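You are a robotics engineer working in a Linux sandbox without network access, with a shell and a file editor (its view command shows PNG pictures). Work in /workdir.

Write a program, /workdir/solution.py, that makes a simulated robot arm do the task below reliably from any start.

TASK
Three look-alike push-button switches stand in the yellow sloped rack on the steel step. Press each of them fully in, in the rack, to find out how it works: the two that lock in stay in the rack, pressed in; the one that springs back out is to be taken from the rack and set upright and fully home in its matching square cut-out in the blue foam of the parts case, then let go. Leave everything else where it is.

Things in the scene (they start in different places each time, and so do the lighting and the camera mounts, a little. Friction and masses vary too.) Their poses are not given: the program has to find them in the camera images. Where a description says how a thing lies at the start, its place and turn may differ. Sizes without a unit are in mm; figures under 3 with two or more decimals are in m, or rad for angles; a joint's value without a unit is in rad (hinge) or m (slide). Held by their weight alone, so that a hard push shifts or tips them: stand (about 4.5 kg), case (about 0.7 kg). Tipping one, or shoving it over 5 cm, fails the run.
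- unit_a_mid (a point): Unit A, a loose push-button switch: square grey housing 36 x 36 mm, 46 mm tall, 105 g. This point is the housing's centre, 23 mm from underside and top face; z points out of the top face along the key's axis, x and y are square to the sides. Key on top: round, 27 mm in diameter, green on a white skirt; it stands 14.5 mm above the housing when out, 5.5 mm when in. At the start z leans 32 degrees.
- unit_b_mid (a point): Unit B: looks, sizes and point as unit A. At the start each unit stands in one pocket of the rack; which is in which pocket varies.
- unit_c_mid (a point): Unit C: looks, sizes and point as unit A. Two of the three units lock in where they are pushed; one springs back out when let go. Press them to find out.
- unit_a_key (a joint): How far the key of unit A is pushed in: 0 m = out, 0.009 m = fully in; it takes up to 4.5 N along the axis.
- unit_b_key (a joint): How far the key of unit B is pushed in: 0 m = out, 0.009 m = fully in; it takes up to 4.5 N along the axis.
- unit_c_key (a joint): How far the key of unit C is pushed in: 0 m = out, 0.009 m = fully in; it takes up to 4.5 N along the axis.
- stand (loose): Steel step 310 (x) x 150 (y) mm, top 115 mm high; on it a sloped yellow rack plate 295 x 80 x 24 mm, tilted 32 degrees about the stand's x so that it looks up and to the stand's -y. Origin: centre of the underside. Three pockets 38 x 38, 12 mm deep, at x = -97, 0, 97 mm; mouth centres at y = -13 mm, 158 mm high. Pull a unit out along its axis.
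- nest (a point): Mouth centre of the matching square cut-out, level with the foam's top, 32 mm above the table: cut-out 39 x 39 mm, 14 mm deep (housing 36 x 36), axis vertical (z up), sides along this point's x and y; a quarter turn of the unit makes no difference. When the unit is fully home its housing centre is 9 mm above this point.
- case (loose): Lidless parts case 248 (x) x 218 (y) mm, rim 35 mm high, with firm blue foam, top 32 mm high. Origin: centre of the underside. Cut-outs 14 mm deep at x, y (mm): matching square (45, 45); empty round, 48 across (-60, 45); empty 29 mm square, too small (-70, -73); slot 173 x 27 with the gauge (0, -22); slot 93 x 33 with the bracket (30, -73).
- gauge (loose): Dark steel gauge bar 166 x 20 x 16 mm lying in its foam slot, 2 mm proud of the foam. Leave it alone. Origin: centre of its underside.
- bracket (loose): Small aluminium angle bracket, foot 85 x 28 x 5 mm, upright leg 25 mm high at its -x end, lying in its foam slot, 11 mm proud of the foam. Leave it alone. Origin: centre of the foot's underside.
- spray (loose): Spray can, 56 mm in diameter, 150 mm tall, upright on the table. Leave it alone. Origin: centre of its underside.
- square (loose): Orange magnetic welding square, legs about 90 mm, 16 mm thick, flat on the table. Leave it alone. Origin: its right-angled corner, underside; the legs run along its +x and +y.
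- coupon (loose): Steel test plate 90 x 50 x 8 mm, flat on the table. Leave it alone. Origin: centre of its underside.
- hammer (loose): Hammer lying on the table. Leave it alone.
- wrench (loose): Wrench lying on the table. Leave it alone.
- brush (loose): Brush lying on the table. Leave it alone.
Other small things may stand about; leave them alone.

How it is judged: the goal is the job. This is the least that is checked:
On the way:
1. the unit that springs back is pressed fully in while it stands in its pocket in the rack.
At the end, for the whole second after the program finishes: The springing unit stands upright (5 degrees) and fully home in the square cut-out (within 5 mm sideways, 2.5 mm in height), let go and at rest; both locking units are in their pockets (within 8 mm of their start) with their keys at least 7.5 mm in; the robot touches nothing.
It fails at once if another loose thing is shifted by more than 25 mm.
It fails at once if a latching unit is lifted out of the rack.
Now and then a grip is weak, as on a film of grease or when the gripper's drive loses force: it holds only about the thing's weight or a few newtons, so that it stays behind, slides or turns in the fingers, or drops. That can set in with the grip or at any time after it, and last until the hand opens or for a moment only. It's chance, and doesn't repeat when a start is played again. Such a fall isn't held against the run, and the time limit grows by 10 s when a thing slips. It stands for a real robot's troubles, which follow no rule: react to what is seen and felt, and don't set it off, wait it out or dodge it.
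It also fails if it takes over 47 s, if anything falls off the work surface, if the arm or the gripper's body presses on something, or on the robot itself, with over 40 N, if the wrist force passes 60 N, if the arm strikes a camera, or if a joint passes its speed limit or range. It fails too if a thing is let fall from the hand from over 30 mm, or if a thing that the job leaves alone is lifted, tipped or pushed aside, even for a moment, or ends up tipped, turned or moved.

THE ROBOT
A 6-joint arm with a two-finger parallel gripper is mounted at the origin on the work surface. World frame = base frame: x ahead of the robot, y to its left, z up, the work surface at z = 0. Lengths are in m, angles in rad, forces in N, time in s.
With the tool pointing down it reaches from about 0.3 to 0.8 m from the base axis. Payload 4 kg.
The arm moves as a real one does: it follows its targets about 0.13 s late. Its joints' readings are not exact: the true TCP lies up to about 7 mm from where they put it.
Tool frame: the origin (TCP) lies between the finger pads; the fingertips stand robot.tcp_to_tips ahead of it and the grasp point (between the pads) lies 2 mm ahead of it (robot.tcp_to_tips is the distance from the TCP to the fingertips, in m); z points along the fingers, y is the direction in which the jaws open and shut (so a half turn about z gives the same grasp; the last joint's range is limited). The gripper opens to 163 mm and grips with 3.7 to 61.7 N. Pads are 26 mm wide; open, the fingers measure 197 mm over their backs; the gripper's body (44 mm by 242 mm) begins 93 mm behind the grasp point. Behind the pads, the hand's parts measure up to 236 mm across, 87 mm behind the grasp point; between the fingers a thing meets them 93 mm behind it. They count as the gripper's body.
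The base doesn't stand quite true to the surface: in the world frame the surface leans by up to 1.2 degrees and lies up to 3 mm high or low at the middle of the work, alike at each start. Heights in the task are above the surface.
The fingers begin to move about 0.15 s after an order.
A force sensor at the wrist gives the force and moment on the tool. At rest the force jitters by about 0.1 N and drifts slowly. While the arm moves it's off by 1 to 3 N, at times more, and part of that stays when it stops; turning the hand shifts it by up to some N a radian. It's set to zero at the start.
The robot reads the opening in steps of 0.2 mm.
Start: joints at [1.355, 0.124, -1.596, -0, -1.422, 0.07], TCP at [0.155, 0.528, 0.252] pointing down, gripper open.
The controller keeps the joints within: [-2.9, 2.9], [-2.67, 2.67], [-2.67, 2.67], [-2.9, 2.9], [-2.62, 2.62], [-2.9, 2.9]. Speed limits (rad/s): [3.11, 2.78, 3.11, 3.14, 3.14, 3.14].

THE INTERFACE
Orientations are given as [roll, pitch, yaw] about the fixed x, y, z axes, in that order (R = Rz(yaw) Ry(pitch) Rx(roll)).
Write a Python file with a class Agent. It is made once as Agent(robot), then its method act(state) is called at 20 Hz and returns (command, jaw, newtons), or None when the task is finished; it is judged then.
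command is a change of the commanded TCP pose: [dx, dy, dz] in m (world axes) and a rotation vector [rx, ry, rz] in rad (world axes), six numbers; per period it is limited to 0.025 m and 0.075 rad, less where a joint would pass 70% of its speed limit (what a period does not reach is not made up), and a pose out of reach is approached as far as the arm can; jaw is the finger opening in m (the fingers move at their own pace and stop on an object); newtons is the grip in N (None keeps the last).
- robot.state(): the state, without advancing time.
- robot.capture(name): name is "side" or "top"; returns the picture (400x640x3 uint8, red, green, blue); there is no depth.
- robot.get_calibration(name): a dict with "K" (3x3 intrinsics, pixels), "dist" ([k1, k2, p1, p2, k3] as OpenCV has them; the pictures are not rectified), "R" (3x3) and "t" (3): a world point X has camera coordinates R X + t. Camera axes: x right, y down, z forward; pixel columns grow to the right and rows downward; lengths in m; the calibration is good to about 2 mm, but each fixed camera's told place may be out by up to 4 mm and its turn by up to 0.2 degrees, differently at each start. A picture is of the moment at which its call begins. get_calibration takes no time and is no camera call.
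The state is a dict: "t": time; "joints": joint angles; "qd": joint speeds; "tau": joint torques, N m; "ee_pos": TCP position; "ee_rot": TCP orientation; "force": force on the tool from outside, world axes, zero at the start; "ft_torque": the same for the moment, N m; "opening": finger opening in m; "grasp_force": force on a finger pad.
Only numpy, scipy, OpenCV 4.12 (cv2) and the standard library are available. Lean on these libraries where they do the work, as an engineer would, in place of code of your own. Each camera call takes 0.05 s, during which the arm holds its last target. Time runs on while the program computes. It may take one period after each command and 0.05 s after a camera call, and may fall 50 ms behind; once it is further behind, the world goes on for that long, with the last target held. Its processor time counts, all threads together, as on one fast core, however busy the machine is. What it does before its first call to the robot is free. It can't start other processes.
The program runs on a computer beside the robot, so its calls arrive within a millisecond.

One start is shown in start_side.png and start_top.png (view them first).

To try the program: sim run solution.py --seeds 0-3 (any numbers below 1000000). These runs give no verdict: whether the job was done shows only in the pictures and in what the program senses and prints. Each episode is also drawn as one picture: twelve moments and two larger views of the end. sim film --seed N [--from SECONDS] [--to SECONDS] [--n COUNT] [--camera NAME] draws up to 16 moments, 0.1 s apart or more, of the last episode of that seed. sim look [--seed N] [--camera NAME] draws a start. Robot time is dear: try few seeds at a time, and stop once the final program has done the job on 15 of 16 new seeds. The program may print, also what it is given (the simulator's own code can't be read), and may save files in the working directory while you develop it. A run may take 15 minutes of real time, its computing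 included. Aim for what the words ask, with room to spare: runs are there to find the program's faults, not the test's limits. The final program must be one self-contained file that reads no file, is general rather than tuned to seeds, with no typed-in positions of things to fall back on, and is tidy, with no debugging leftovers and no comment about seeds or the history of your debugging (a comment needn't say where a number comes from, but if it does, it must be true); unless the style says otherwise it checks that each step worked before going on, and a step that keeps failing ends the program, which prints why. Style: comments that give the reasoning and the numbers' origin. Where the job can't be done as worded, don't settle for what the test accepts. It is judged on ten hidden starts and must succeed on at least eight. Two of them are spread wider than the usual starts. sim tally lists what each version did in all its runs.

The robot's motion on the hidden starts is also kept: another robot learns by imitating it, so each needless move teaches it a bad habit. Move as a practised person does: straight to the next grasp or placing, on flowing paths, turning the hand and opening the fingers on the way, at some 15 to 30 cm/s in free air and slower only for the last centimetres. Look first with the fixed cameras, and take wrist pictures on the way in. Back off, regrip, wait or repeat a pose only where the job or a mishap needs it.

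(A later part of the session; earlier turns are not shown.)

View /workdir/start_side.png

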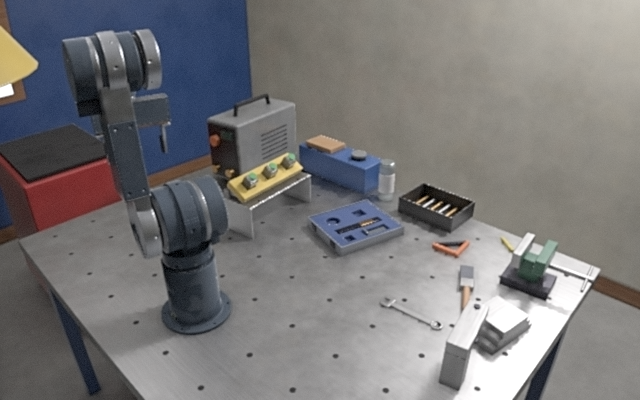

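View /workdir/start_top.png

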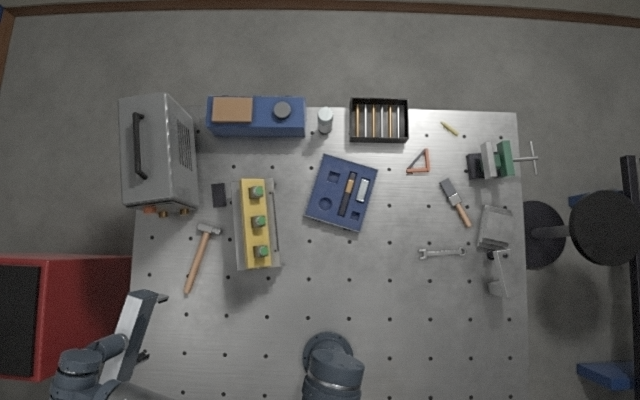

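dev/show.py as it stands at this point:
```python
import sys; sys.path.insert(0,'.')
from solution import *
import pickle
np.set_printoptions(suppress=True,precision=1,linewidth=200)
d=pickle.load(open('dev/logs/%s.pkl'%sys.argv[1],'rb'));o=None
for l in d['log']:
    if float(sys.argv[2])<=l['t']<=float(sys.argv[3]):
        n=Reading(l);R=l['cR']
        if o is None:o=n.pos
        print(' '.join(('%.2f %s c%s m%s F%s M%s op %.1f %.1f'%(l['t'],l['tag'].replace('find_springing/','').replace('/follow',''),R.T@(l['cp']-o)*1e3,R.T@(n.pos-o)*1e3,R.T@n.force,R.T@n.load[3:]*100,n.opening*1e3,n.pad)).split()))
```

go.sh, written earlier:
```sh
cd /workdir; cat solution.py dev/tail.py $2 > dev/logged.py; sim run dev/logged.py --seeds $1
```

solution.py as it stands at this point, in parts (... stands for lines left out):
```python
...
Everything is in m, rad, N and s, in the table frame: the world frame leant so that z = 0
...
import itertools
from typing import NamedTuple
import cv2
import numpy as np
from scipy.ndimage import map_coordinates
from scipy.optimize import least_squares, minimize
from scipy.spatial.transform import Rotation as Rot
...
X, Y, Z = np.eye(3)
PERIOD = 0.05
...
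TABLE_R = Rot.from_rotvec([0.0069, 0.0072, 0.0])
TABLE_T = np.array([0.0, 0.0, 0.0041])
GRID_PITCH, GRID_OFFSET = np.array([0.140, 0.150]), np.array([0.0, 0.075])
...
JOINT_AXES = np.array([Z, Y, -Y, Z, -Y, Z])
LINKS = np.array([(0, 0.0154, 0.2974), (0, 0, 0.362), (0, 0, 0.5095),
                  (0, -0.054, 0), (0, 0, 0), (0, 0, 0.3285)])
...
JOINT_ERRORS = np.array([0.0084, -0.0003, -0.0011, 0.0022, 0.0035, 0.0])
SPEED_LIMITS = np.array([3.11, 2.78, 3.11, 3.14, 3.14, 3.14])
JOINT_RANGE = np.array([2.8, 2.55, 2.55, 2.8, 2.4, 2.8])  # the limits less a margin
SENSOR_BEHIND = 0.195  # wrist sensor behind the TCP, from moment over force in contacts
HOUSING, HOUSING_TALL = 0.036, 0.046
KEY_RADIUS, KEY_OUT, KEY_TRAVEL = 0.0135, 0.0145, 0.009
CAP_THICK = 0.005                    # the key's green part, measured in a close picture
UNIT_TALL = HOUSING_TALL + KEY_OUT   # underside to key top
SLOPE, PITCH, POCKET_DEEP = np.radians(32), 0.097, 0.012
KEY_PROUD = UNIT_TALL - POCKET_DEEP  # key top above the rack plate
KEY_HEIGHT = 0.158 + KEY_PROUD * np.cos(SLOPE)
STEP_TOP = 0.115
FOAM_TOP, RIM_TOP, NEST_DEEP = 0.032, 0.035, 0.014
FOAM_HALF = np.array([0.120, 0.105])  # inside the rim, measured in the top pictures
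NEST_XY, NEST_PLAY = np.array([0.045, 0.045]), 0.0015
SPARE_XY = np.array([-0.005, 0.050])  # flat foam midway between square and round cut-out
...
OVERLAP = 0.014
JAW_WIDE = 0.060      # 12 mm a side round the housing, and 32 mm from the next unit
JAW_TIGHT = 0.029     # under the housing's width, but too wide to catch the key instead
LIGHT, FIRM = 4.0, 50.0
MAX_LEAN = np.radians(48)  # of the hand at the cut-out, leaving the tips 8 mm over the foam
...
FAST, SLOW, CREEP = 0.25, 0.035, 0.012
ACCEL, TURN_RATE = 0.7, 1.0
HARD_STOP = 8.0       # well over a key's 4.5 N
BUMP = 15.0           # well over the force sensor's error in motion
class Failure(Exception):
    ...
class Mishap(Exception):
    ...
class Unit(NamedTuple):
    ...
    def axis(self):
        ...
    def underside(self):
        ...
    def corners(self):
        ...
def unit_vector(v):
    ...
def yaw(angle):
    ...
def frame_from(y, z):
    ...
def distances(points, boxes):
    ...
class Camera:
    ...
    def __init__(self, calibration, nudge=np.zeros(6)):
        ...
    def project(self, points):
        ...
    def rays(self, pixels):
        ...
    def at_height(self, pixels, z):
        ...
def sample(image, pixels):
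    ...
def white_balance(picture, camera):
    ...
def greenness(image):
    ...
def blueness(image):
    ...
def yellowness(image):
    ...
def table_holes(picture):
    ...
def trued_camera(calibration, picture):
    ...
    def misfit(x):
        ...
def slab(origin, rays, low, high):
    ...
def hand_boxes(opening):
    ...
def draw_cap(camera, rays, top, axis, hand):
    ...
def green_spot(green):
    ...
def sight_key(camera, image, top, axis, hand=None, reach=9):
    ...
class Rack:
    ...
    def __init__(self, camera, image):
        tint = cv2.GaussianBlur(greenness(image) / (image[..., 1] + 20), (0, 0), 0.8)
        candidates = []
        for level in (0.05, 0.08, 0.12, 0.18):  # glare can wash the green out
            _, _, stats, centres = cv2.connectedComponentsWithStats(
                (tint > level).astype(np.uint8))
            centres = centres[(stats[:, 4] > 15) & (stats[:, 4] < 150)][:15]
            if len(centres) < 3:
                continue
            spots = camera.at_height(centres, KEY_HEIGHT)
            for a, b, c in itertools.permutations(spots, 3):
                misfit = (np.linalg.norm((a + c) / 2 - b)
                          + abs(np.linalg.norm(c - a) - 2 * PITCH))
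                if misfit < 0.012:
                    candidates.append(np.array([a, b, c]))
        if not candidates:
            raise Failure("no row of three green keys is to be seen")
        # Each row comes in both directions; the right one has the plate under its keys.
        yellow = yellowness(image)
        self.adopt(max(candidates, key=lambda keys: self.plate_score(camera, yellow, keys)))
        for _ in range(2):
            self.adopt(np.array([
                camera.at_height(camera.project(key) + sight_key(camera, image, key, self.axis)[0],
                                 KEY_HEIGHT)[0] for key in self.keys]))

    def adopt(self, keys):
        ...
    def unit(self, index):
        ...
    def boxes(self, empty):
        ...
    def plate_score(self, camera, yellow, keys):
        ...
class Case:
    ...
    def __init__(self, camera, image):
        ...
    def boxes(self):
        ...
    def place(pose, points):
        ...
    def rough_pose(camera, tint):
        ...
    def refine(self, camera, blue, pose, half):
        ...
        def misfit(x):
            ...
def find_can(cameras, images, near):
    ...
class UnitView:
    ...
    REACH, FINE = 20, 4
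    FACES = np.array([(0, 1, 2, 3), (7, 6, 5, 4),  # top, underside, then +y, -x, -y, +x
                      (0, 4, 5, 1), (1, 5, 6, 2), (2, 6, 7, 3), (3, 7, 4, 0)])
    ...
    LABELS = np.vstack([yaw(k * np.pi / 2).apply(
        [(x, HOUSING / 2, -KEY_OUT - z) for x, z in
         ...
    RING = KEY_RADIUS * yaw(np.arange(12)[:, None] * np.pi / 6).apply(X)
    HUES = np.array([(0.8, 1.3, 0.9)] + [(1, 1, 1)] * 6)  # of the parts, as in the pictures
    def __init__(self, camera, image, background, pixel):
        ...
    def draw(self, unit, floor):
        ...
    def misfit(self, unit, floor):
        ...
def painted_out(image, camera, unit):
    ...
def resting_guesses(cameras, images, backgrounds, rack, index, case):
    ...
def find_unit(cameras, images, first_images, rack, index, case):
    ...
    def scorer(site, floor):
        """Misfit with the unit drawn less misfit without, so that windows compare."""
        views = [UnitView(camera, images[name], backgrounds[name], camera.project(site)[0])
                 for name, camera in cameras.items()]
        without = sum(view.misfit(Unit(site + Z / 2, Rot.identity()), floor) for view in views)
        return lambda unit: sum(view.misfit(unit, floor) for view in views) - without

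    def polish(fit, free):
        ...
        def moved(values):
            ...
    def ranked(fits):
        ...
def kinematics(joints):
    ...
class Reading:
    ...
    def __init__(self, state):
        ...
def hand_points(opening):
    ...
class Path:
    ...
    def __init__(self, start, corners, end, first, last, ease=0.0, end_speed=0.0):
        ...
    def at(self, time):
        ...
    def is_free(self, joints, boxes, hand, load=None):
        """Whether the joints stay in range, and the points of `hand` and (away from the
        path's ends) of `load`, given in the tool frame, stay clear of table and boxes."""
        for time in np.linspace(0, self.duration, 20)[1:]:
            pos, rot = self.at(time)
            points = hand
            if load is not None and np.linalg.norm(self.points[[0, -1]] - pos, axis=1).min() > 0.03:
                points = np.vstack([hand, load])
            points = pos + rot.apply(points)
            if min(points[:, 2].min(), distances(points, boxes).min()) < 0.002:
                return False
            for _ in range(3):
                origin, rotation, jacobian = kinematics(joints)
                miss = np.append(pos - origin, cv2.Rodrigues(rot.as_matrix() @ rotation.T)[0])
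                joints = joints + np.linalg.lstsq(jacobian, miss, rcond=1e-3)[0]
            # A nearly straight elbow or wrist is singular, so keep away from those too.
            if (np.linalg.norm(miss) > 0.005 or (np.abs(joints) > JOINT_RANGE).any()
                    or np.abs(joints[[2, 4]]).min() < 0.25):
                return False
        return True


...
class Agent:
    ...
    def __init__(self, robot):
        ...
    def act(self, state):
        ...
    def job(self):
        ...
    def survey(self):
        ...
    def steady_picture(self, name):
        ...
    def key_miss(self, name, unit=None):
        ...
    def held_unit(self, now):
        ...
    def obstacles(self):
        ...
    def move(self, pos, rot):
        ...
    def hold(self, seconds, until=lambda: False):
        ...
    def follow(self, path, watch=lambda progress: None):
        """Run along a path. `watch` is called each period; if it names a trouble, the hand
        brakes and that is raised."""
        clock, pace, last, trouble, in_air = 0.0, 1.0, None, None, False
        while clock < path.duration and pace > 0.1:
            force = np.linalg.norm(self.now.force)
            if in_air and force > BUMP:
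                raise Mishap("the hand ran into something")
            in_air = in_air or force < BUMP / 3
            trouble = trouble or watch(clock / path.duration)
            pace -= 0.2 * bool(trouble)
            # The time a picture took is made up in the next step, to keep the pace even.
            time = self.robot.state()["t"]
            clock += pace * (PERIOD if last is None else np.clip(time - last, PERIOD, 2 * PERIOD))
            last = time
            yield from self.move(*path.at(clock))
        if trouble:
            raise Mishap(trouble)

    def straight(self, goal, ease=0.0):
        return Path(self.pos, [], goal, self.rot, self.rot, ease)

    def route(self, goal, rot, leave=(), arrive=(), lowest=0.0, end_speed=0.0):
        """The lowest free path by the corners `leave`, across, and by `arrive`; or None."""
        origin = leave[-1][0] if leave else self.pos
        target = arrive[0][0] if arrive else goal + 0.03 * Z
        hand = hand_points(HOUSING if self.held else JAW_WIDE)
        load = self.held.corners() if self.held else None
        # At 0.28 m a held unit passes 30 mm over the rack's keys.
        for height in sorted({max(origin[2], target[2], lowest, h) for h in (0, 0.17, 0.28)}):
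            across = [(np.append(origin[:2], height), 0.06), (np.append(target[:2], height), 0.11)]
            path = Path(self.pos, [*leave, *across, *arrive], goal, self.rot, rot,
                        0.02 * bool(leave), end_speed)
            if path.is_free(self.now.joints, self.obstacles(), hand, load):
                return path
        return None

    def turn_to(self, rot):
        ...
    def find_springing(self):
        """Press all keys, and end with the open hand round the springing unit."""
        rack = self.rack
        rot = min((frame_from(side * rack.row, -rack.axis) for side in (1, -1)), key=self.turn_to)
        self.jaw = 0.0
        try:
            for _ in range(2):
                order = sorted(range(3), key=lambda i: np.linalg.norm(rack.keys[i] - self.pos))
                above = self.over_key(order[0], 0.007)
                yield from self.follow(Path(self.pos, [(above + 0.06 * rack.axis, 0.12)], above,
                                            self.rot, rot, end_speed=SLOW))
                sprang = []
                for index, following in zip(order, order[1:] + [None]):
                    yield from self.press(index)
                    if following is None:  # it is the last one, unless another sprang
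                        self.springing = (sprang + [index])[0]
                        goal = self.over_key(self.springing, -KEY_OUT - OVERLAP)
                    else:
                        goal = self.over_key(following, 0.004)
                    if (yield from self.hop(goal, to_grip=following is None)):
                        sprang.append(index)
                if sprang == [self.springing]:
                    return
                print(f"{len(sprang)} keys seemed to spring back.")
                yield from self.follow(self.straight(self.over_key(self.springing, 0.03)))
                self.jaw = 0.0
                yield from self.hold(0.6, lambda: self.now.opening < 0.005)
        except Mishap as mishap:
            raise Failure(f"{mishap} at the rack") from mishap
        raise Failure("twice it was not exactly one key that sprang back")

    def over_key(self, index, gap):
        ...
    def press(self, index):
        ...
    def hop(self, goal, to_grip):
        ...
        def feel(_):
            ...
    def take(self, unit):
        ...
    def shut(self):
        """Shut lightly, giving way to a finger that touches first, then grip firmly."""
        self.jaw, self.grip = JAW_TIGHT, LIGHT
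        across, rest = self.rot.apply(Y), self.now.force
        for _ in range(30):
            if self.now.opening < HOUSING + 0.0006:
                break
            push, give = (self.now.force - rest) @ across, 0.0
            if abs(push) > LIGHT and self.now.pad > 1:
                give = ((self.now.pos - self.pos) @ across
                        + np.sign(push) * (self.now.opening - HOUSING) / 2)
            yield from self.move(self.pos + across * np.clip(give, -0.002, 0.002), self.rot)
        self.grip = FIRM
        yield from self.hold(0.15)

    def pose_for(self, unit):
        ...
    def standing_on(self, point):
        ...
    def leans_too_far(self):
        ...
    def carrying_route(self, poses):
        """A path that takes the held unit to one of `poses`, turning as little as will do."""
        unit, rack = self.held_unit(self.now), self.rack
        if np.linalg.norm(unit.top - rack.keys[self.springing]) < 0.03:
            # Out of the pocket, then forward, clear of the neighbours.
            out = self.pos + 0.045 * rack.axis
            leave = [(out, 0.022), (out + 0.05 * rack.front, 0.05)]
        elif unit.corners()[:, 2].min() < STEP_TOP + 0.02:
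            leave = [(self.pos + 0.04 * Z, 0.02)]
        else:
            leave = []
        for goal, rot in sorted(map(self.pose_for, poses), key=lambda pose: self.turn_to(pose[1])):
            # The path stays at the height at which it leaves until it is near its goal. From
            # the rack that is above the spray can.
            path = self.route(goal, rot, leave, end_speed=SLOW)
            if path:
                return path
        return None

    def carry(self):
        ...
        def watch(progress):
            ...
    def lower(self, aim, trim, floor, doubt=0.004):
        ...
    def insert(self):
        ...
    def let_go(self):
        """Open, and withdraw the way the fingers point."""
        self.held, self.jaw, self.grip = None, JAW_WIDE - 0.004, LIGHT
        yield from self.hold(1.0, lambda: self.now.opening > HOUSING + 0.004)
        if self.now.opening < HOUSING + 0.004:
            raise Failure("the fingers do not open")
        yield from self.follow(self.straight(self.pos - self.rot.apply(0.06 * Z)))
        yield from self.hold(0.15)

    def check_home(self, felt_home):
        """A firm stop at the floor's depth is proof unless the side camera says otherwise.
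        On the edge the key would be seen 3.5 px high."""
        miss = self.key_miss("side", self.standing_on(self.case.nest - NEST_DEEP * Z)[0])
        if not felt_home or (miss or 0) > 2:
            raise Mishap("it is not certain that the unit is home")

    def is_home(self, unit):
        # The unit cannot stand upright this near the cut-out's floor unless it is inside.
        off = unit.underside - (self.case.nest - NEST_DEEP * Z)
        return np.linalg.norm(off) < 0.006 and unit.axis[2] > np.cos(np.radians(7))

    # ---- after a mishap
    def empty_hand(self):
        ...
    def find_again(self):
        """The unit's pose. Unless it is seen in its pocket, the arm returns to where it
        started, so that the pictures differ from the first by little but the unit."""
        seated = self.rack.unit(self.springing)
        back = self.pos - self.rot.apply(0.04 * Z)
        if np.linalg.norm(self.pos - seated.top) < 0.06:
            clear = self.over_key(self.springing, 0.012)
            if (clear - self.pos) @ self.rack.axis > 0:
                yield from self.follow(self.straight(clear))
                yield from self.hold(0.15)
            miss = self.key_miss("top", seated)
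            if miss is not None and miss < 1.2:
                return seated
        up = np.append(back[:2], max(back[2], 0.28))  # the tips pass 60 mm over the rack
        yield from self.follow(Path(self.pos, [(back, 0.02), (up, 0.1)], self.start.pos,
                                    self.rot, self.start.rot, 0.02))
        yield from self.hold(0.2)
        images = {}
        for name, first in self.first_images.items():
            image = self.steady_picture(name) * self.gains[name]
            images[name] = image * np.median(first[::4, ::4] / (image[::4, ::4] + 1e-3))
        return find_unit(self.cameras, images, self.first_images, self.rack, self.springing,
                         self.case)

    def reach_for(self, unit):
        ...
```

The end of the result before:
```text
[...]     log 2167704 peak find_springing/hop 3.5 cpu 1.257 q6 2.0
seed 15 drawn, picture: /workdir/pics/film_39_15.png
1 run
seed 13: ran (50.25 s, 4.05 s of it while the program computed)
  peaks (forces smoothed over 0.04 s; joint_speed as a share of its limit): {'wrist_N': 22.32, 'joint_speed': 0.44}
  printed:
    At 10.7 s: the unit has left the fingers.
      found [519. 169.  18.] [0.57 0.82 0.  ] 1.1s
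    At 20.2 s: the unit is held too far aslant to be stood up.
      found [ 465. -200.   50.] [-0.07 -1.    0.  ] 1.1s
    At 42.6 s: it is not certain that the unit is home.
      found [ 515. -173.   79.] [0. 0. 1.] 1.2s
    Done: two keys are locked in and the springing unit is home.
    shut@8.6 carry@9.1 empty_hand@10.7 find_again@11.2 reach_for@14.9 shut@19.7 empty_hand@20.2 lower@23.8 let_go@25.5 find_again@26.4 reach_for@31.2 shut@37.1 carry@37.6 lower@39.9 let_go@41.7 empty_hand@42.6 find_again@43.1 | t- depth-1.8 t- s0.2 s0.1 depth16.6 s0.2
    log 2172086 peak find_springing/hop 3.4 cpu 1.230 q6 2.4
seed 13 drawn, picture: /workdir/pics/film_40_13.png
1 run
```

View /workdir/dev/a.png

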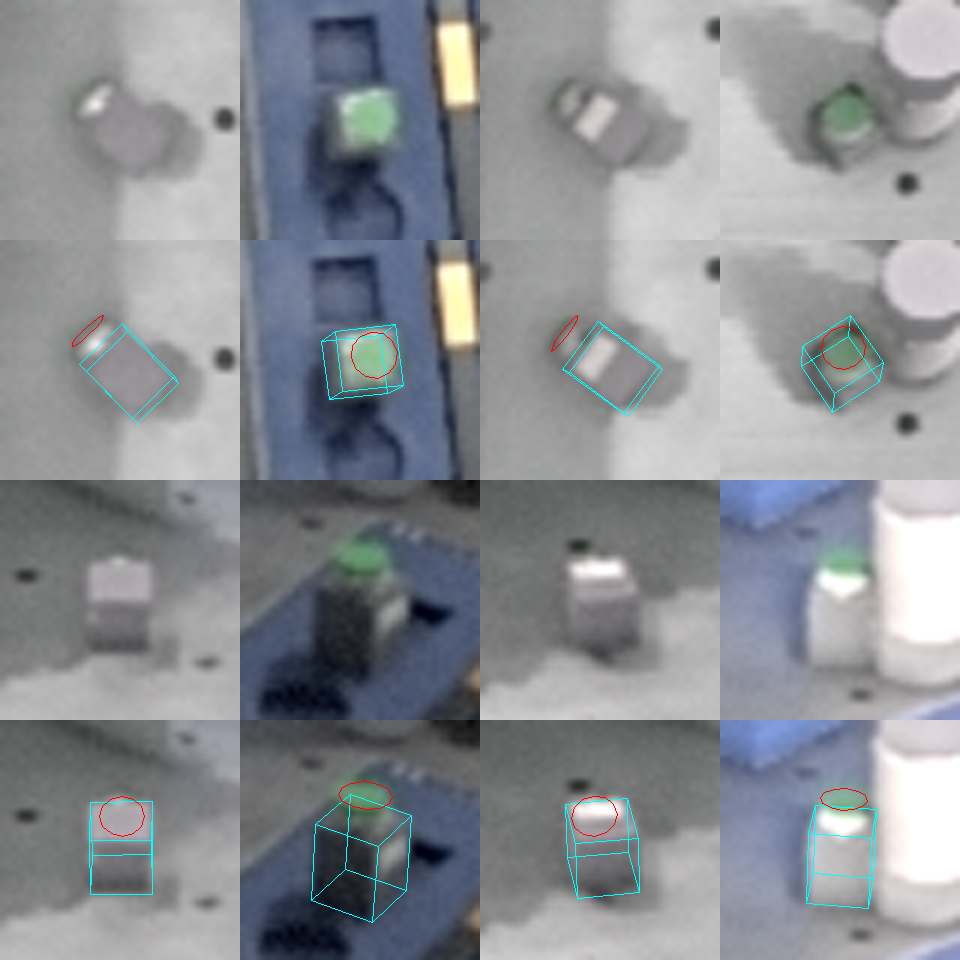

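```bash
cd /workdir; sim film --seed 15 --from 30.5 --to 36 --n 16; python3 dev/show.py 2167704 30.3 32.4 | awk 'NR%2==0';python3 dev/show.py 2167704 34.5 35.3; python3 dev/show.py 2167704 21.7 23.4 | awk 'NR%2==0'
```

View /workdir/pics/film_39_15.png

View /workdir/pics/part_2_15.png

```text
picture: /workdir/pics/part_2_15.png
30.38 insert/lower/lower c[4.7 0.6 4.2] m[ 0.8 -0. 0.8] F[-1. 2.6 1.3] M[-25.7 18.3 11.3] op 36.5 48.9
30.48 insert/lower/lower c[6.4 0.7 5.9] m[ 2.7 -0.1 2.5] F[-1.1 2.9 1.2] M[-27.4 16.3 13.1] op 36.5 48.9
30.58 insert c[6.9 0.7 6.3] m[ 4.4 -0.1 4.2] F[-5.6 4.3 -7.1] M[-34.3 -79. 5.7] op 36.5 49.0
30.68 let_go c[6.9 0.7 6.3] m[ 4.7 -0.1 4.2] F[-11.4 5.6 -8. ] M[ -71. -193.5 4.1] op 36.5 48.9
30.78 let_go c[6.9 0.7 6.3] m[ 5.7 -0.2 4.7] F[-3.4 4.6 -2.4] M[-68.4 -25.4 5.5] op 37.1 4.0
30.88 let_go c[6.9 0.7 5.5] m[ 6.5 -0.4 5.1] F[ 0.3 1.7 -0.4] M[ 1.7 59.1 4.9] op 41.2 0.0
30.98 let_go c[ 6.9 0.7 -1.5] m[ 7. -0.4 5.4] F[0.4 1.2 0. ] M[ 2.2 55.6 5.2] op 53.6 0.0
31.08 let_go c[ 6.9 0.7 -15.5] m[ 6.6 -0.4 3.2] F[1.1 0.6 0.5] M[ 2.3 58.1 3.8] op 55.7 0.0
31.18 let_go c[ 6.9 0.7 -34.2] m[ 5.5 -0.7 -6.5] F[0.8 0.8 0.4] M[ 2.1 56.4 3.7] op 56.0 0.0
31.28 let_go c[ 6.9 0.7 -47.2] m[ 4.7 -1.5 -23.5] F[ 0.9 -0.2 -0.8] M[ 1.9 55.3 3.5] op 56.0 0.0
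31.38 let_go c[ 6.9 0.7 -53.2] m[ 5.1 -2.8 -41.3] F[ 1.4 2. -1.1] M[ 3.5 55.6 2.6] op 56.0 0.0
31.48 let_go c[ 6.9 0.7 -53.7] m[ 6.9 -3. -51.2] F[ 0.5 1.1 -0.8] M[ 3. 51.4 3.2] op 56.0 0.0
31.58 let_go c[ 6.9 0.7 -53.7] m[ 11.6 -2.6 -48.7] F[ 1.9 1.2 -0.8] M[ 2.8 61.8 4.7] op 56.0 0.0
31.73 empty_hand c[ 6.9 0.7 -53.7] m[ 7.4 -1.5 -48.4] F[1.6 1.3 0.6] M[ 2.8 58.7 5.2] op 56.0 0.0
31.83 empty_hand c[ 6.9 0.7 -53.7] m[ 3.6 -0.8 -53.6] F[ 0.1 0.3 -2.1] M[ 2.4 51.2 3.4] op 56.0 0.0
31.93 empty_hand c[ 6.9 0.7 -53.7] m[ 3.3 -0.3 -54.4] F[ 0.4 1. -0.5] M[ 3.4 54.1 5.5] op 59.5 0.0
32.03 empty_hand c[ 6.9 0.7 -53.7] m[ 3.4 0.1 -54.2] F[0.5 0.9 0.1] M[ 1.9 55.9 4.5] op 59.9 0.0
32.13 find_again c[ 6.9 0.7 -55.2] m[ 4. 0.2 -53.5] F[ 0.6 0.8 -0.2] M[ 2.6 56.2 4.3] op 60.0 0.0
32.23 find_again c[ 6.9 0.7 -56.3] m[ 4.1 0.2 -53.5] F[ 0.4 1.2 -0.5] M[ 1.2 55.1 4.1] op 60.0 0.0
32.33 find_again c[ 6.9 0.7 -56.5] m[ 4.7 0.3 -53.5] F[ 0.9 0.8 -0.3] M[ 2.5 56.5 4.9] op 60.0 0.0
34.53 find_again c[-76.4 -49.2 29.4] m[0. 0. 0.] F[0.8 2.1 1.3] M[-11.8 50.5 4.5] op 60.0 0.0
34.58 find_again c[-81.3 -63.7 28.8] m[ 0.4 -9.5 -3.6] F[-0.9 3.2 0.2] M[-12.4 47.7 4. ] op 60.0 0.0
34.63 find_again c[-85.5 -79. 27.8] m[ 1.4 -19.2 -7.3] F[-2.1 1.9 -0.3] M[-13.6 43.9 5.8] op 60.0 0.0
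34.68 find_again c[-88.7 -95.2 26.5] m[ 3.2 -29.2 -10.8] F[-1.4 1.7 1.6] M[-13.4 44.6 4.2] op 60.0 0.0
34.73 find_again c[ -91. -112.4 24.9] m[ 5.8 -39.2 -14.1] F[-0.6 12.9 -7.3] M[-160.6 17.2 -14.4] op 56.7 4.3
34.78 find_again c[ -92.1 -130.6 22.8] m[ 9.1 -49.1 -17.2] F[-1.2 11.8 -6.6] M[-161.6 5.2 -17. ] op 40.4 4.1
34.83 find_again c[ -92. -149.8 20.2] m[ 13.6 -59.5 -20.1] F[-0.7 10.6 -7.8] M[-164. -4.5 -17.7] op 22.1 4.2
34.88 find_again c[ -90.3 -170.2 17.1] m[ 19.1 -70.3 -22.9] F[-0.7 8.5 -8.7] M[-166.6 -23.4 -19.9] op 2.3 4.3
34.93 empty_hand c[ -90.3 -170.2 17.1] m[ 21. -82.1 -25.1] F[ 0.1 12.4 -20.2] M[-207.3 -39. -21. ] op 0.5 8.4
34.98 empty_hand c[ -90.3 -170.2 17.1] m[ 23.9 -96.1 -26.5] F[ 1. 0.6 -2.3] M[-21.1 37.1 2.6] op 13.1 0.3
35.03 empty_hand c[ -90.3 -170.2 17.1] m[ 26.5 -109. -26.6] F[ 1.9 -1.4 -0. ] M[ 7.8 36.3 1.4] op 32.7 0.0
35.08 empty_hand c[ -90.3 -170.2 17.1] m[ 28. -116.8 -26. ] F[ 0.3 -0.8 0.4] M[ 8. 35.5 2.2] op 49.8 0.0
35.13 empty_hand c[ -90.3 -170.2 17.1] m[ 28.9 -119.7 -24.9] F[-0.3 -1.1 0.2] M[-0.6 36.2 2.1] op 56.4 0.0
35.18 empty_hand c[ -90.3 -170.2 17.1] m[ 29.1 -119.8 -24.2] F[0. 1.1 0.6] M[-12.4 34.9 0.6] op 58.8 0.0
35.23 empty_hand c[ -90.3 -170.2 17.1] m[ 29.1 -119.6 -24.1] F[0.2 0.9 0.5] M[-11.6 32.1 2.3] op 59.5 0.0
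35.28 empty_hand c[ -90.3 -170.2 17.1] m[ 29.3 -119.5 -24.1] F[-0.1 0.9 0.4] M[-10.1 33.9 2.1] op 59.9 0.0
21.78 take/shut c[-1.1 0.1 2.8] m[0.1 0.2 1. ] F[ 0.4 -0.1 -0.3] M[ 0.4 -57.9 -0.5] op 60.0 0.0
21.88 take/shut c[-1.1 0.1 2.8] m[0.1 0.6 1.4] F[ 0.3 -0.2 -0.7] M[ 0.3 -56.9 0.8] op 55.7 0.0
21.98 take/shut c[-1.1 0.1 2.8] m[0.2 0.6 1.4] F[ 0.5 -2.5 -2.3] M[ 42.4 -57. -1.6] op 38.6 0.8
22.08 take/shut c[-1.1 0.1 2.8] m[0.1 0.7 1.6] F[ 1.9 -0.5 -3.8] M[ 8.2 -28.5 -2.9] op 37.8 4.0
22.18 take/shut c[-1.1 0.1 2.8] m[0.1 0.7 1.6] F[ 2.8 -0.9 -6.2] M[11.5 -7.5 -4.5] op 37.8 4.1
22.28 take/shut c[-1.1 0.1 2.8] m[0.1 0.7 1.7] F[ 3.3 -0.9 -7. ] M[11.9 0.5 -2.5] op 37.8 4.2
22.38 take/shut c[-1.1 0.1 2.8] m[0.1 0.7 1.7] F[ 3.3 -0.9 -7. ] M[11.8 1.8 -3.9] op 37.8 4.2
22.48 take/shut c[-1.1 0.1 2.8] m[0.1 0.7 1.7] F[ 3.3 -1.1 -6.9] M[12.1 -1. -5.4] op 37.8 4.2
22.58 take/shut c[-1.1 0.1 2.8] m[0.1 0.7 1.7] F[ 3.3 -1. -7.1] M[12.8 0.9 -1.8] op 37.8 4.2
22.68 take/shut c[-1.1 0.1 2.8] m[0.1 0.7 1.7] F[ 3.2 -1. -7.1] M[11.5 0.7 -3. ] op 37.8 4.2
22.78 take/shut c[-1.1 0.1 2.8] m[0.1 0.7 1.7] F[ 3.4 -1. -6.9] M[11.3 0.1 -3.6] op 37.8 4.2
22.88 take/shut c[-1.1 0.1 2.8] m[0.1 0.7 1.7] F[ 3.3 -1.1 -6.9] M[12.6 1.1 -4.4] op 37.8 4.2
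22.98 take/shut c[-1.1 0.1 2.8] m[0.1 0.7 1.7] F[ 3.3 -0.8 -7.1] M[12.8 -0.6 -3.9] op 37.8 4.2
23.08 take/shut c[-1.1 0.1 2.8] m[0.1 0.7 1.7] F[ 3.3 -1.1 -7. ] M[12.3 1.1 -2.9] op 37.8 4.2
23.18 take/shut c[-1.1 0.1 2.8] m[0.1 0.7 1.7] F[ 3.3 -1. -7. ] M[11.9 1.6 -3.3] op 37.8 4.2
23.28 take/shut c[-1.1 0.1 2.8] m[0.3 0.7 1.7] F[ 4.5 -2.7 -8.5] M[43.1 29. -6.2] op 36.5 49.3
23.38 carry c[1.4 0.1 0.4] m[0.3 0.7 1.7] F[ 4.7 -2.6 -8.6] M[41.9 32. -4.7] op 36.5 49.3
```

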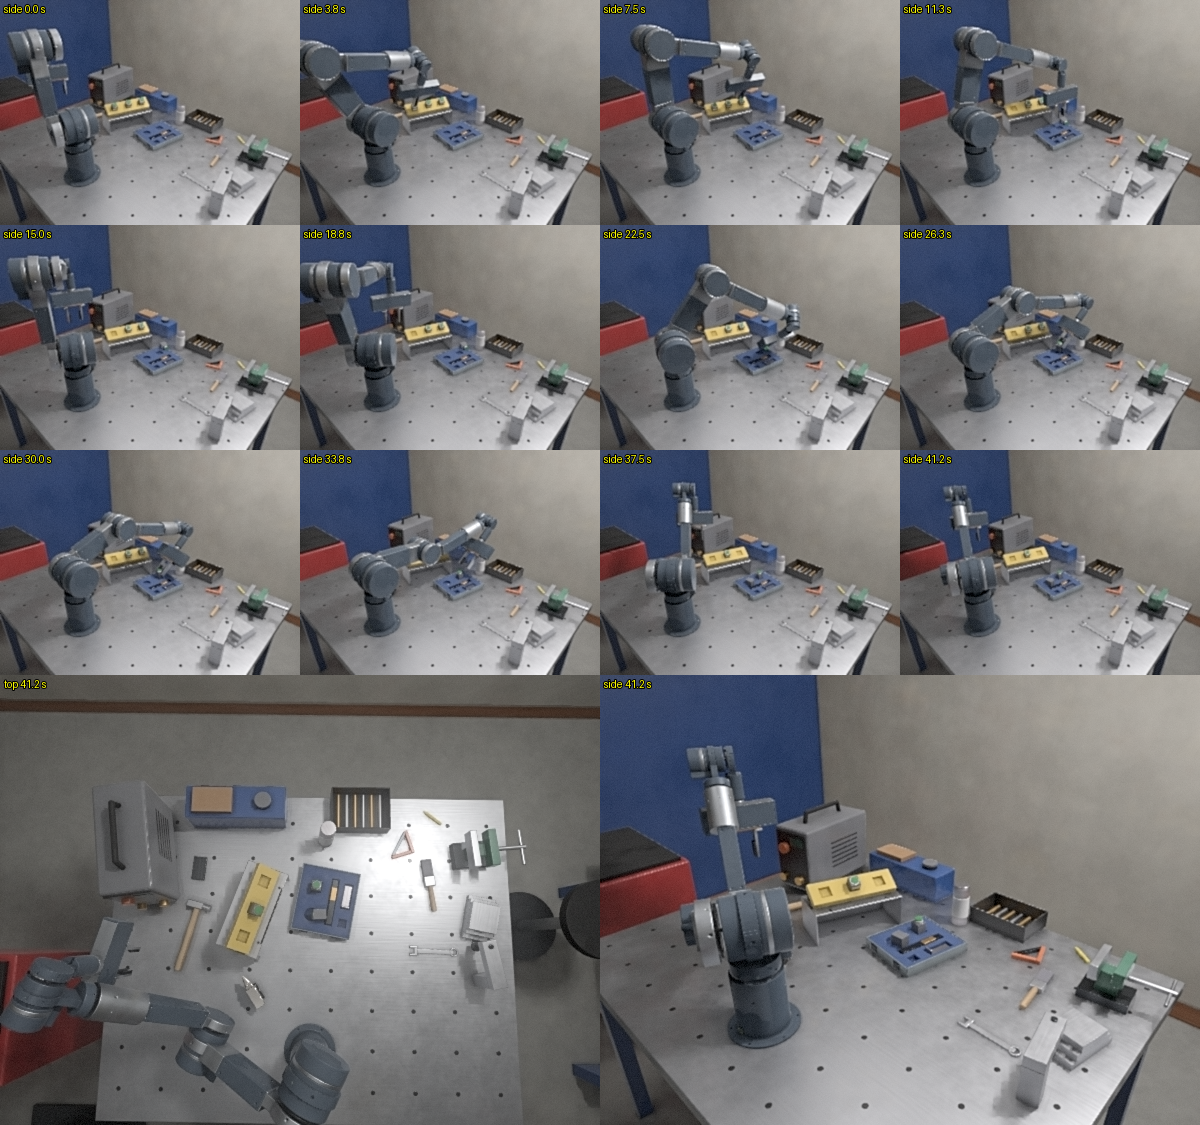

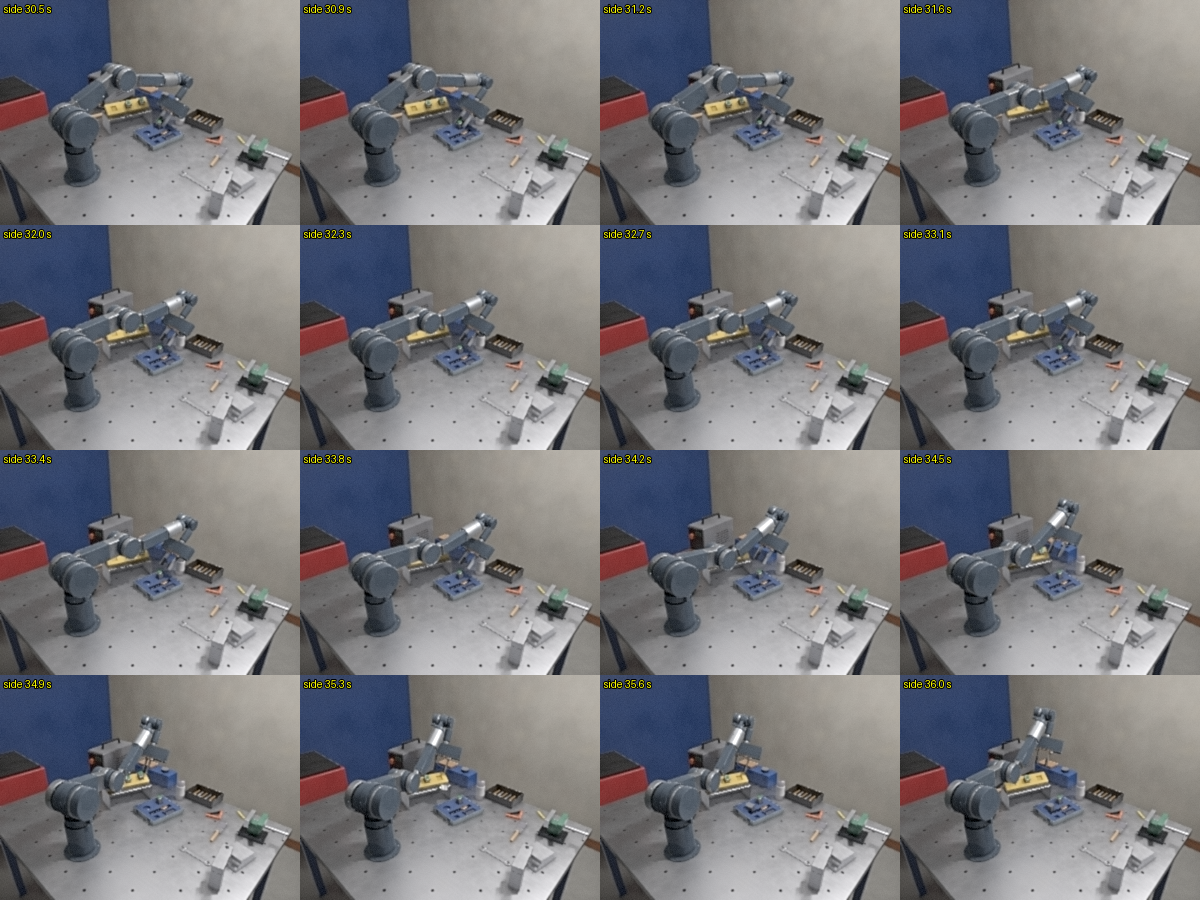

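```bash
cd /workdir; python3 - <<'E'
s=open('solution.py').read()
def rep(a,b):
    global s
    assert s.count(a)==1,a
    s=s.replace(a,b)
rep("without = sum(view.misfit(Unit(site + Z / 2, Rot.identity()), floor) for view in views)","outside = Unit(site - 0.3 * Y, Rot.identity())\n        without = sum(view.misfit(outside, floor) for view in views)")
rep("np.abs(joints[[2, 4]]).min() < 0.25):","(joints[[2, 4]] > [-0.5, -0.25]).any()):")
rep('''"""Open, and withdraw the way the fingers point."""''','''"""Open and rise; straight up is free however the hand leans."""''')
rep("self.straight(self.pos - self.rot.apply(0.06 * Z))","self.straight(self.pos + 0.06 * Z)")
a=s.index("    def check_home");b=s.index("    def is_home")
s=s[:a]+'''    def check_home(self, felt_home):
        """A firm stop at the floor's depth is proof unless the side camera says otherwise;
        without it the picture has to be clear. On the edge the key would be 3.5 px high."""
        miss = self.key_miss("side", self.standing_on(self.case.nest - NEST_DEEP * Z)[0])
        if not (felt_home if miss is None else miss < (2.0 if felt_home else 1.0)):
            raise Mishap("it is not certain that the unit is home")

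'''+s[b:]
rep("        back = self.pos - self.rot.apply(0.04 * Z)\n","")
a=s.index("        up = np.append(back[:2]");b=s.index("        yield from self.hold(0.2)\n        images")
s=s[:a]+'''        path = self.route(self.start.pos, self.start.rot, [(self.pos + 0.04 * Z, 0.02)])
        if path is None:
            raise Failure("there is no free way out of the cameras' view")
        yield from self.follow(path)
'''+s[b:]
rep("leave=(), arrive=(), lowest=0.0, end_speed","leave=(), arrive=(), end_speed");rep("target[2], lowest, h)","target[2], h)")
rep('''        across, rest = self.rot.apply(Y), self.now.force
        for _ in range(30):
            if self.now.opening < HOUSING + 0.0006:
                break
''','''        across, rest, openings = self.rot.apply(Y), self.now.force, []
        for _ in range(30):
            openings.append(self.now.opening)
            # A unit that stands askew stalls the light grip; the firm one squares it up.
            stalled = len(openings) > 8 and openings[-4] - openings[-1] < 0.0003
            if stalled or self.now.opening < HOUSING + 0.0006:
                break
''')
rep('''        for goal, rot in sorted(map(self.pose_for, poses), key=lambda pose: self.turn_to(pose[1])):
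''','''
        def effort(pose):  # a hand that leans away from the robot stretches the arm
            goal, rot = pose
            return self.turn_to(rot) - 1.5 * rot.apply(Z) @ unit_vector(goal * [1, 1, 0])

        for goal, rot in sorted(map(self.pose_for, poses), key=effort):
''')
rep('''            centres = centres[(stats[:, 4] > 15) & (stats[:, 4] < 150)][:15]
            if len(centres) < 3:
                continue
            spots = camera.at_height(centres, KEY_HEIGHT)
            for a, b, c in itertools.permutations(spots, 3):
''','''            spots = camera.at_height(np.nan_to_num(centres), KEY_HEIGHT)
            # A cap covers some 50 pixels, and must be within the arm's reach.
            spots = spots[(stats[:, 4] > 15) & (stats[:, 4] < 150)
                          & (np.linalg.norm(spots[:, :2], axis=1) < 0.9)]
            for a, b, c in itertools.permutations(spots[:15], 3):
''')
open('solution.py','w').write(s)
E
cat > dev/wide.py <<'E'
import sys; sys.path.insert(0,'.')
from solution import *
import pickle,collections
np.set_printoptions(suppress=True,precision=2)
st=pickle.load(open('dev/s0.pkl','rb'))['state'];rng=np.random.default_rng(0);cnt=collections.Counter();Q=[]
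class Rb:
    tcp_to_tips=.014
    def state(s): return st
def walk(path,q):
    for t in np.arange(0,path.duration+.1,.1):
        p,R=path.at(t)
        for _ in range(2):
            o,r,J=kinematics(q);q=q+np.linalg.solve(J,np.append(p-o,cv2.Rodrigues(R.as_matrix()@r.T)[0]))
        Q.append(q)
    return q
for n in range(300):
    a=Agent(Rb());r=Rack.__new__(Rack);c=Case.__new__(Case)
    m=np.array([rng.uniform(.44,.64),rng.uniform(.06,.28),KEY_HEIGHT]);ya=rng.uniform(-.75,.75);r.adopt(m+np.outer([-1,0,1],yaw(ya).apply(X))*PITCH)
    pose=np.array([rng.uniform(.4,.65),rng.uniform(-.32,0),rng.uniform(-.7,.7)]);c.rot=yaw(pose[2]);c.centre=c.place(pose,np.zeros(3));c.nest=c.place(pose,np.append(NEST_XY,FOAM_TOP))
    if distances(c.place(pose,np.array([(x,y,0) for x in np.linspace(-.124,.124,9) for y in np.linspace(-.109,.109,9)])),r.boxes(0)[:1]).min()<.02: continue
    a.rack,a.case,a.springing=r,c,rng.integers(3)
    rot=min((frame_from(s*r.row,-r.axis) for s in(1,-1)),key=a.turn_to);order=sorted(range(3),key=lambda i:np.linalg.norm(r.keys[i]-a.pos))
    ab=a.over_key(order[0],.007);p=Path(a.pos,[(ab+.06*r.axis,.12)],ab,a.rot,rot,end_speed=SLOW)
    ok=p.is_free(a.now.joints,r.boxes(order[0]),hand_points(0));q=walk(p,a.now.joints);pos=ab
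    for i in order[1:]+[a.springing]: g=a.over_key(i,.02);q=walk(Path(pos,[],g,rot,rot),q);pos=g
    g=a.over_key(a.springing,-KEY_OUT-OVERLAP);q=walk(Path(pos,[],g,rot,rot),q)
    a.now=Reading(dict(st,joints=q-JOINT_ERRORS));a.pos,a.rot=g,rot;a.held=Unit(np.array([0,0,-.0145]),frame_from(Y,-Z))
    p2=a.carrying_route(a.standing_on(c.nest+.012*Z))
    if p2: walk(p2,q);jx=abs(p2.at(99)[1].apply(Y)@c.rot.apply(X))>.7
    cnt[(ok,tuple(order),bool(p2),p2 and jx,p2 and round(p2.points[:,2].max(),2))]+=1
    if not(ok and p2): print(ok,bool(p2),m,round(ya,2),pose,q)
print(cnt);print(np.min(Q,0),np.max(Q,0))
E
python3 dev/wide.py
```

```text
True False [0.63 0.25 0.2 ] 0.71 [ 0.51 -0.19  0.13] [ 0.26  1.08 -0.44  0.53 -1.85 -1.93]
Counter({(True, (0, 1, 2), True, np.True_, np.float64(0.22)): 203, (True, (0, 1, 2), True, np.False_, np.float64(0.22)): 38, (True, (1, 0, 2), True, np.True_, np.float64(0.22)): 3, (True, (0, 1, 2), False, None, None): 1})
[-0.45 -0.88 -2.4  -0.03 -2.   -2.8 ] [ 1.36  1.2  -0.16  0.6  -0.7   0.07]
```

```bash
cd /workdir; python3 - <<'E'
s=open('solution.py').read()
def rep(a,b):
    global s
    assert s.count(a)==1,a
    s=s.replace(a,b)
rep("(joints[[2, 4]] > [-0.5, -0.25]).any()):","joints[[2, 4]].max() > -0.3):")
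rep('''                order = sorted(range(3), key=lambda i: np.linalg.norm(rack.keys[i] - self.pos))
''','''                order = min([0, 1, 2], [2, 1, 0],
                            key=lambda row: np.linalg.norm(rack.keys[row[0]] - self.pos))
''')
rep('''            yield from self.move(*path.at(clock))
''','''            pos, rot = path.at(clock)
            yield from self.move(pos, rot)
            while np.linalg.norm(pos - self.pos) > 0.005:  # held back by a joint's speed limit
                yield from self.move(pos, rot)
                last = None
''')
open('solution.py','w').write(s)
E
sh dev/go.sh 20-31 | grep -v drawn
```

```text
seed 20: ran (14.55 s, 0.1 s of it while the program computed)
  peaks (forces smoothed over 0.04 s; joint_speed as a share of its limit): {'wrist_N': 21.9, 'joint_speed': 0.39}
  printed:
    Done: two keys are locked in and the springing unit is home.
    shut@8.4 carry@8.9 lower@10.8 let_go@12.2 | t0.2 s0.2 s0.3 depth14.0 s0.1
    log 2183856 peak find_springing/hop 3.8 cpu 0.012 q6 1.7
seed 21: ran (15.96 s, 0.11 s of it while the program computed)
  peaks (forces smoothed over 0.04 s; joint_speed as a share of its limit): {'wrist_N': 19.88, 'joint_speed': 0.39}
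  printed:
    Done: two keys are locked in and the springing unit is home.
    shut@8.8 carry@9.3 lower@12.1 let_go@13.7 | t0.6 s- s- depth14.9 s0.7
    log 2183843 peak find_springing/hop 3.7 cpu 0.013 q6 2.2
seed 22: ran (15.04 s, 0.09 s of it while the program computed)
  peaks (forces smoothed over 0.04 s; joint_speed as a share of its limit): {'wrist_N': 23.21, 'joint_speed': 0.39}
  printed:
    Done: two keys are locked in and the springing unit is home.
    shut@8.6 carry@9.1 lower@11.0 let_go@12.7 | t0.2 s- s0.3 depth16.2 s0.3
    log 2183913 peak find_springing/hop 3.7 cpu 0.011 q6 1.7
seed 23: ran (14.2 s, 0.1 s of it while the program computed)
  peaks (forces smoothed over 0.04 s; joint_speed as a share of its limit): {'wrist_N': 25.31, 'joint_speed': 0.4}
  printed:
    Done: two keys are locked in and the springing unit is home.
    shut@8.1 carry@8.6 lower@10.4 let_go@11.9 | t0.8 s0.2 s0.5 depth14.3 s0.2
    log 2183735 peak find_springing/hop 5.2 cpu 0.011 q6 1.5
seed 24: ran (14.93 s, 0.08 s of it while the program computed)
  peaks (forces smoothed over 0.04 s; joint_speed as a share of its limit): {'wrist_N': 23.39, 'joint_speed': 0.47}
  printed:
    Done: two keys are locked in and the springing unit is home.
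    shut@8.2 carry@8.7 lower@11.1 let_go@12.6 | t0.4 s0.6 s0.8 depth14.8 s0.5
    log 2185415 peak find_springing/hop 3.4 cpu 0.013 q6 1.7
seed 25: ran (15.2 s, 0.1 s of it while the program computed)
  peaks (forces smoothed over 0.04 s; joint_speed as a share of its limit): {'wrist_N': 24.44, 'joint_speed': 0.31}
  printed:
    Done: two keys are locked in and the springing unit is home.
    shut@8.8 carry@9.3 lower@11.3 let_go@12.9 | t1.1 s0.3 s0.1 depth15.0 s0.1
    log 2185607 peak find_springing/hop 4.0 cpu 0.014 q6 1.7
seed 26: ran (15.76 s, 0.11 s of it while the program computed)
  peaks (forces smoothed over 0.04 s; joint_speed as a share of its limit): {'wrist_N': 20.81, 'joint_speed': 0.48}
  printed:
    Done: two keys are locked in and the springing unit is home.
    shut@9.1 carry@9.6 lower@11.9 let_go@13.5 | t1.2 s1.1 s1.1 depth14.2 s0.2
    log 2185855 peak find_springing/hop 5.6 cpu 0.013 q6 2.0
seed 27: ran (15.44 s, 0.09 s of it while the program computed)
  peaks (forces smoothed over 0.04 s; joint_speed as a share of its limit): {'wrist_N': 22.6, 'joint_speed': 0.42}
  printed:
    Done: two keys are locked in and the springing unit is home.
    shut@8.2 carry@8.7 lower@11.6 let_go@13.1 | t0.4 s0.4 s0.5 depth15.0 s0.5
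    log 2185642 peak find_springing/hop 3.5 cpu 0.013 q6 1.7
seed 28: ran (15.93 s, 0.08 s of it while the program computed)
  peaks (forces smoothed over 0.04 s; joint_speed as a share of its limit): {'wrist_N': 19.0, 'joint_speed': 0.48}
  printed:
    Done: two keys are locked in and the springing unit is home.
    shut@8.8 carry@9.3 lower@12.1 let_go@13.6 | t0.3 s0.4 s0.4 depth14.1 s0.7
    log 2187215 peak find_springing/hop 3.7 cpu 0.013 q6 2.0
seed 29: ran (15.43 s, 0.08 s of it while the program computed)
  peaks (forces smoothed over 0.04 s; joint_speed as a share of its limit): {'wrist_N': 25.8, 'joint_speed': 0.44}
  printed:
    Done: two keys are locked in and the springing unit is home.
    shut@8.2 carry@8.7 lower@11.6 let_go@13.1 | t0.5 s1.1 s1.1 depth14.2 s0.1
    log 2187601 peak find_springing/hop 3.0 cpu 0.015 q6 1.6
seed 30: ran (14.92 s, 0.07 s of it while the program computed)
  peaks (forces smoothed over 0.04 s; joint_speed as a share of its limit): {'wrist_N': 24.94, 'joint_speed': 0.42}
  printed:
    Done: two keys are locked in and the springing unit is home.
    shut@8.6 carry@9.1 lower@11.1 let_go@12.6 | t0.7 s1.2 s1.4 depth14.7 s0.3
    log 2187569 peak find_springing/hop 3.7 cpu 0.013 q6 1.7
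seed 31: ran (15.64 s, 0.09 s of it while the program computed)
  peaks (forces smoothed over 0.04 s; joint_speed as a share of its limit): {'wrist_N': 19.39, 'joint_speed': 0.42}
  printed:
    Done: two keys are locked in and the springing unit is home.
    shut@9.1 carry@9.6 lower@11.8 let_go@13.3 | t1.0 s0.1 s0.3 depth14.2 s0.4
    log 2187601 peak find_springing/hop 4.3 cpu 0.018 q6 2.1
12 run
```

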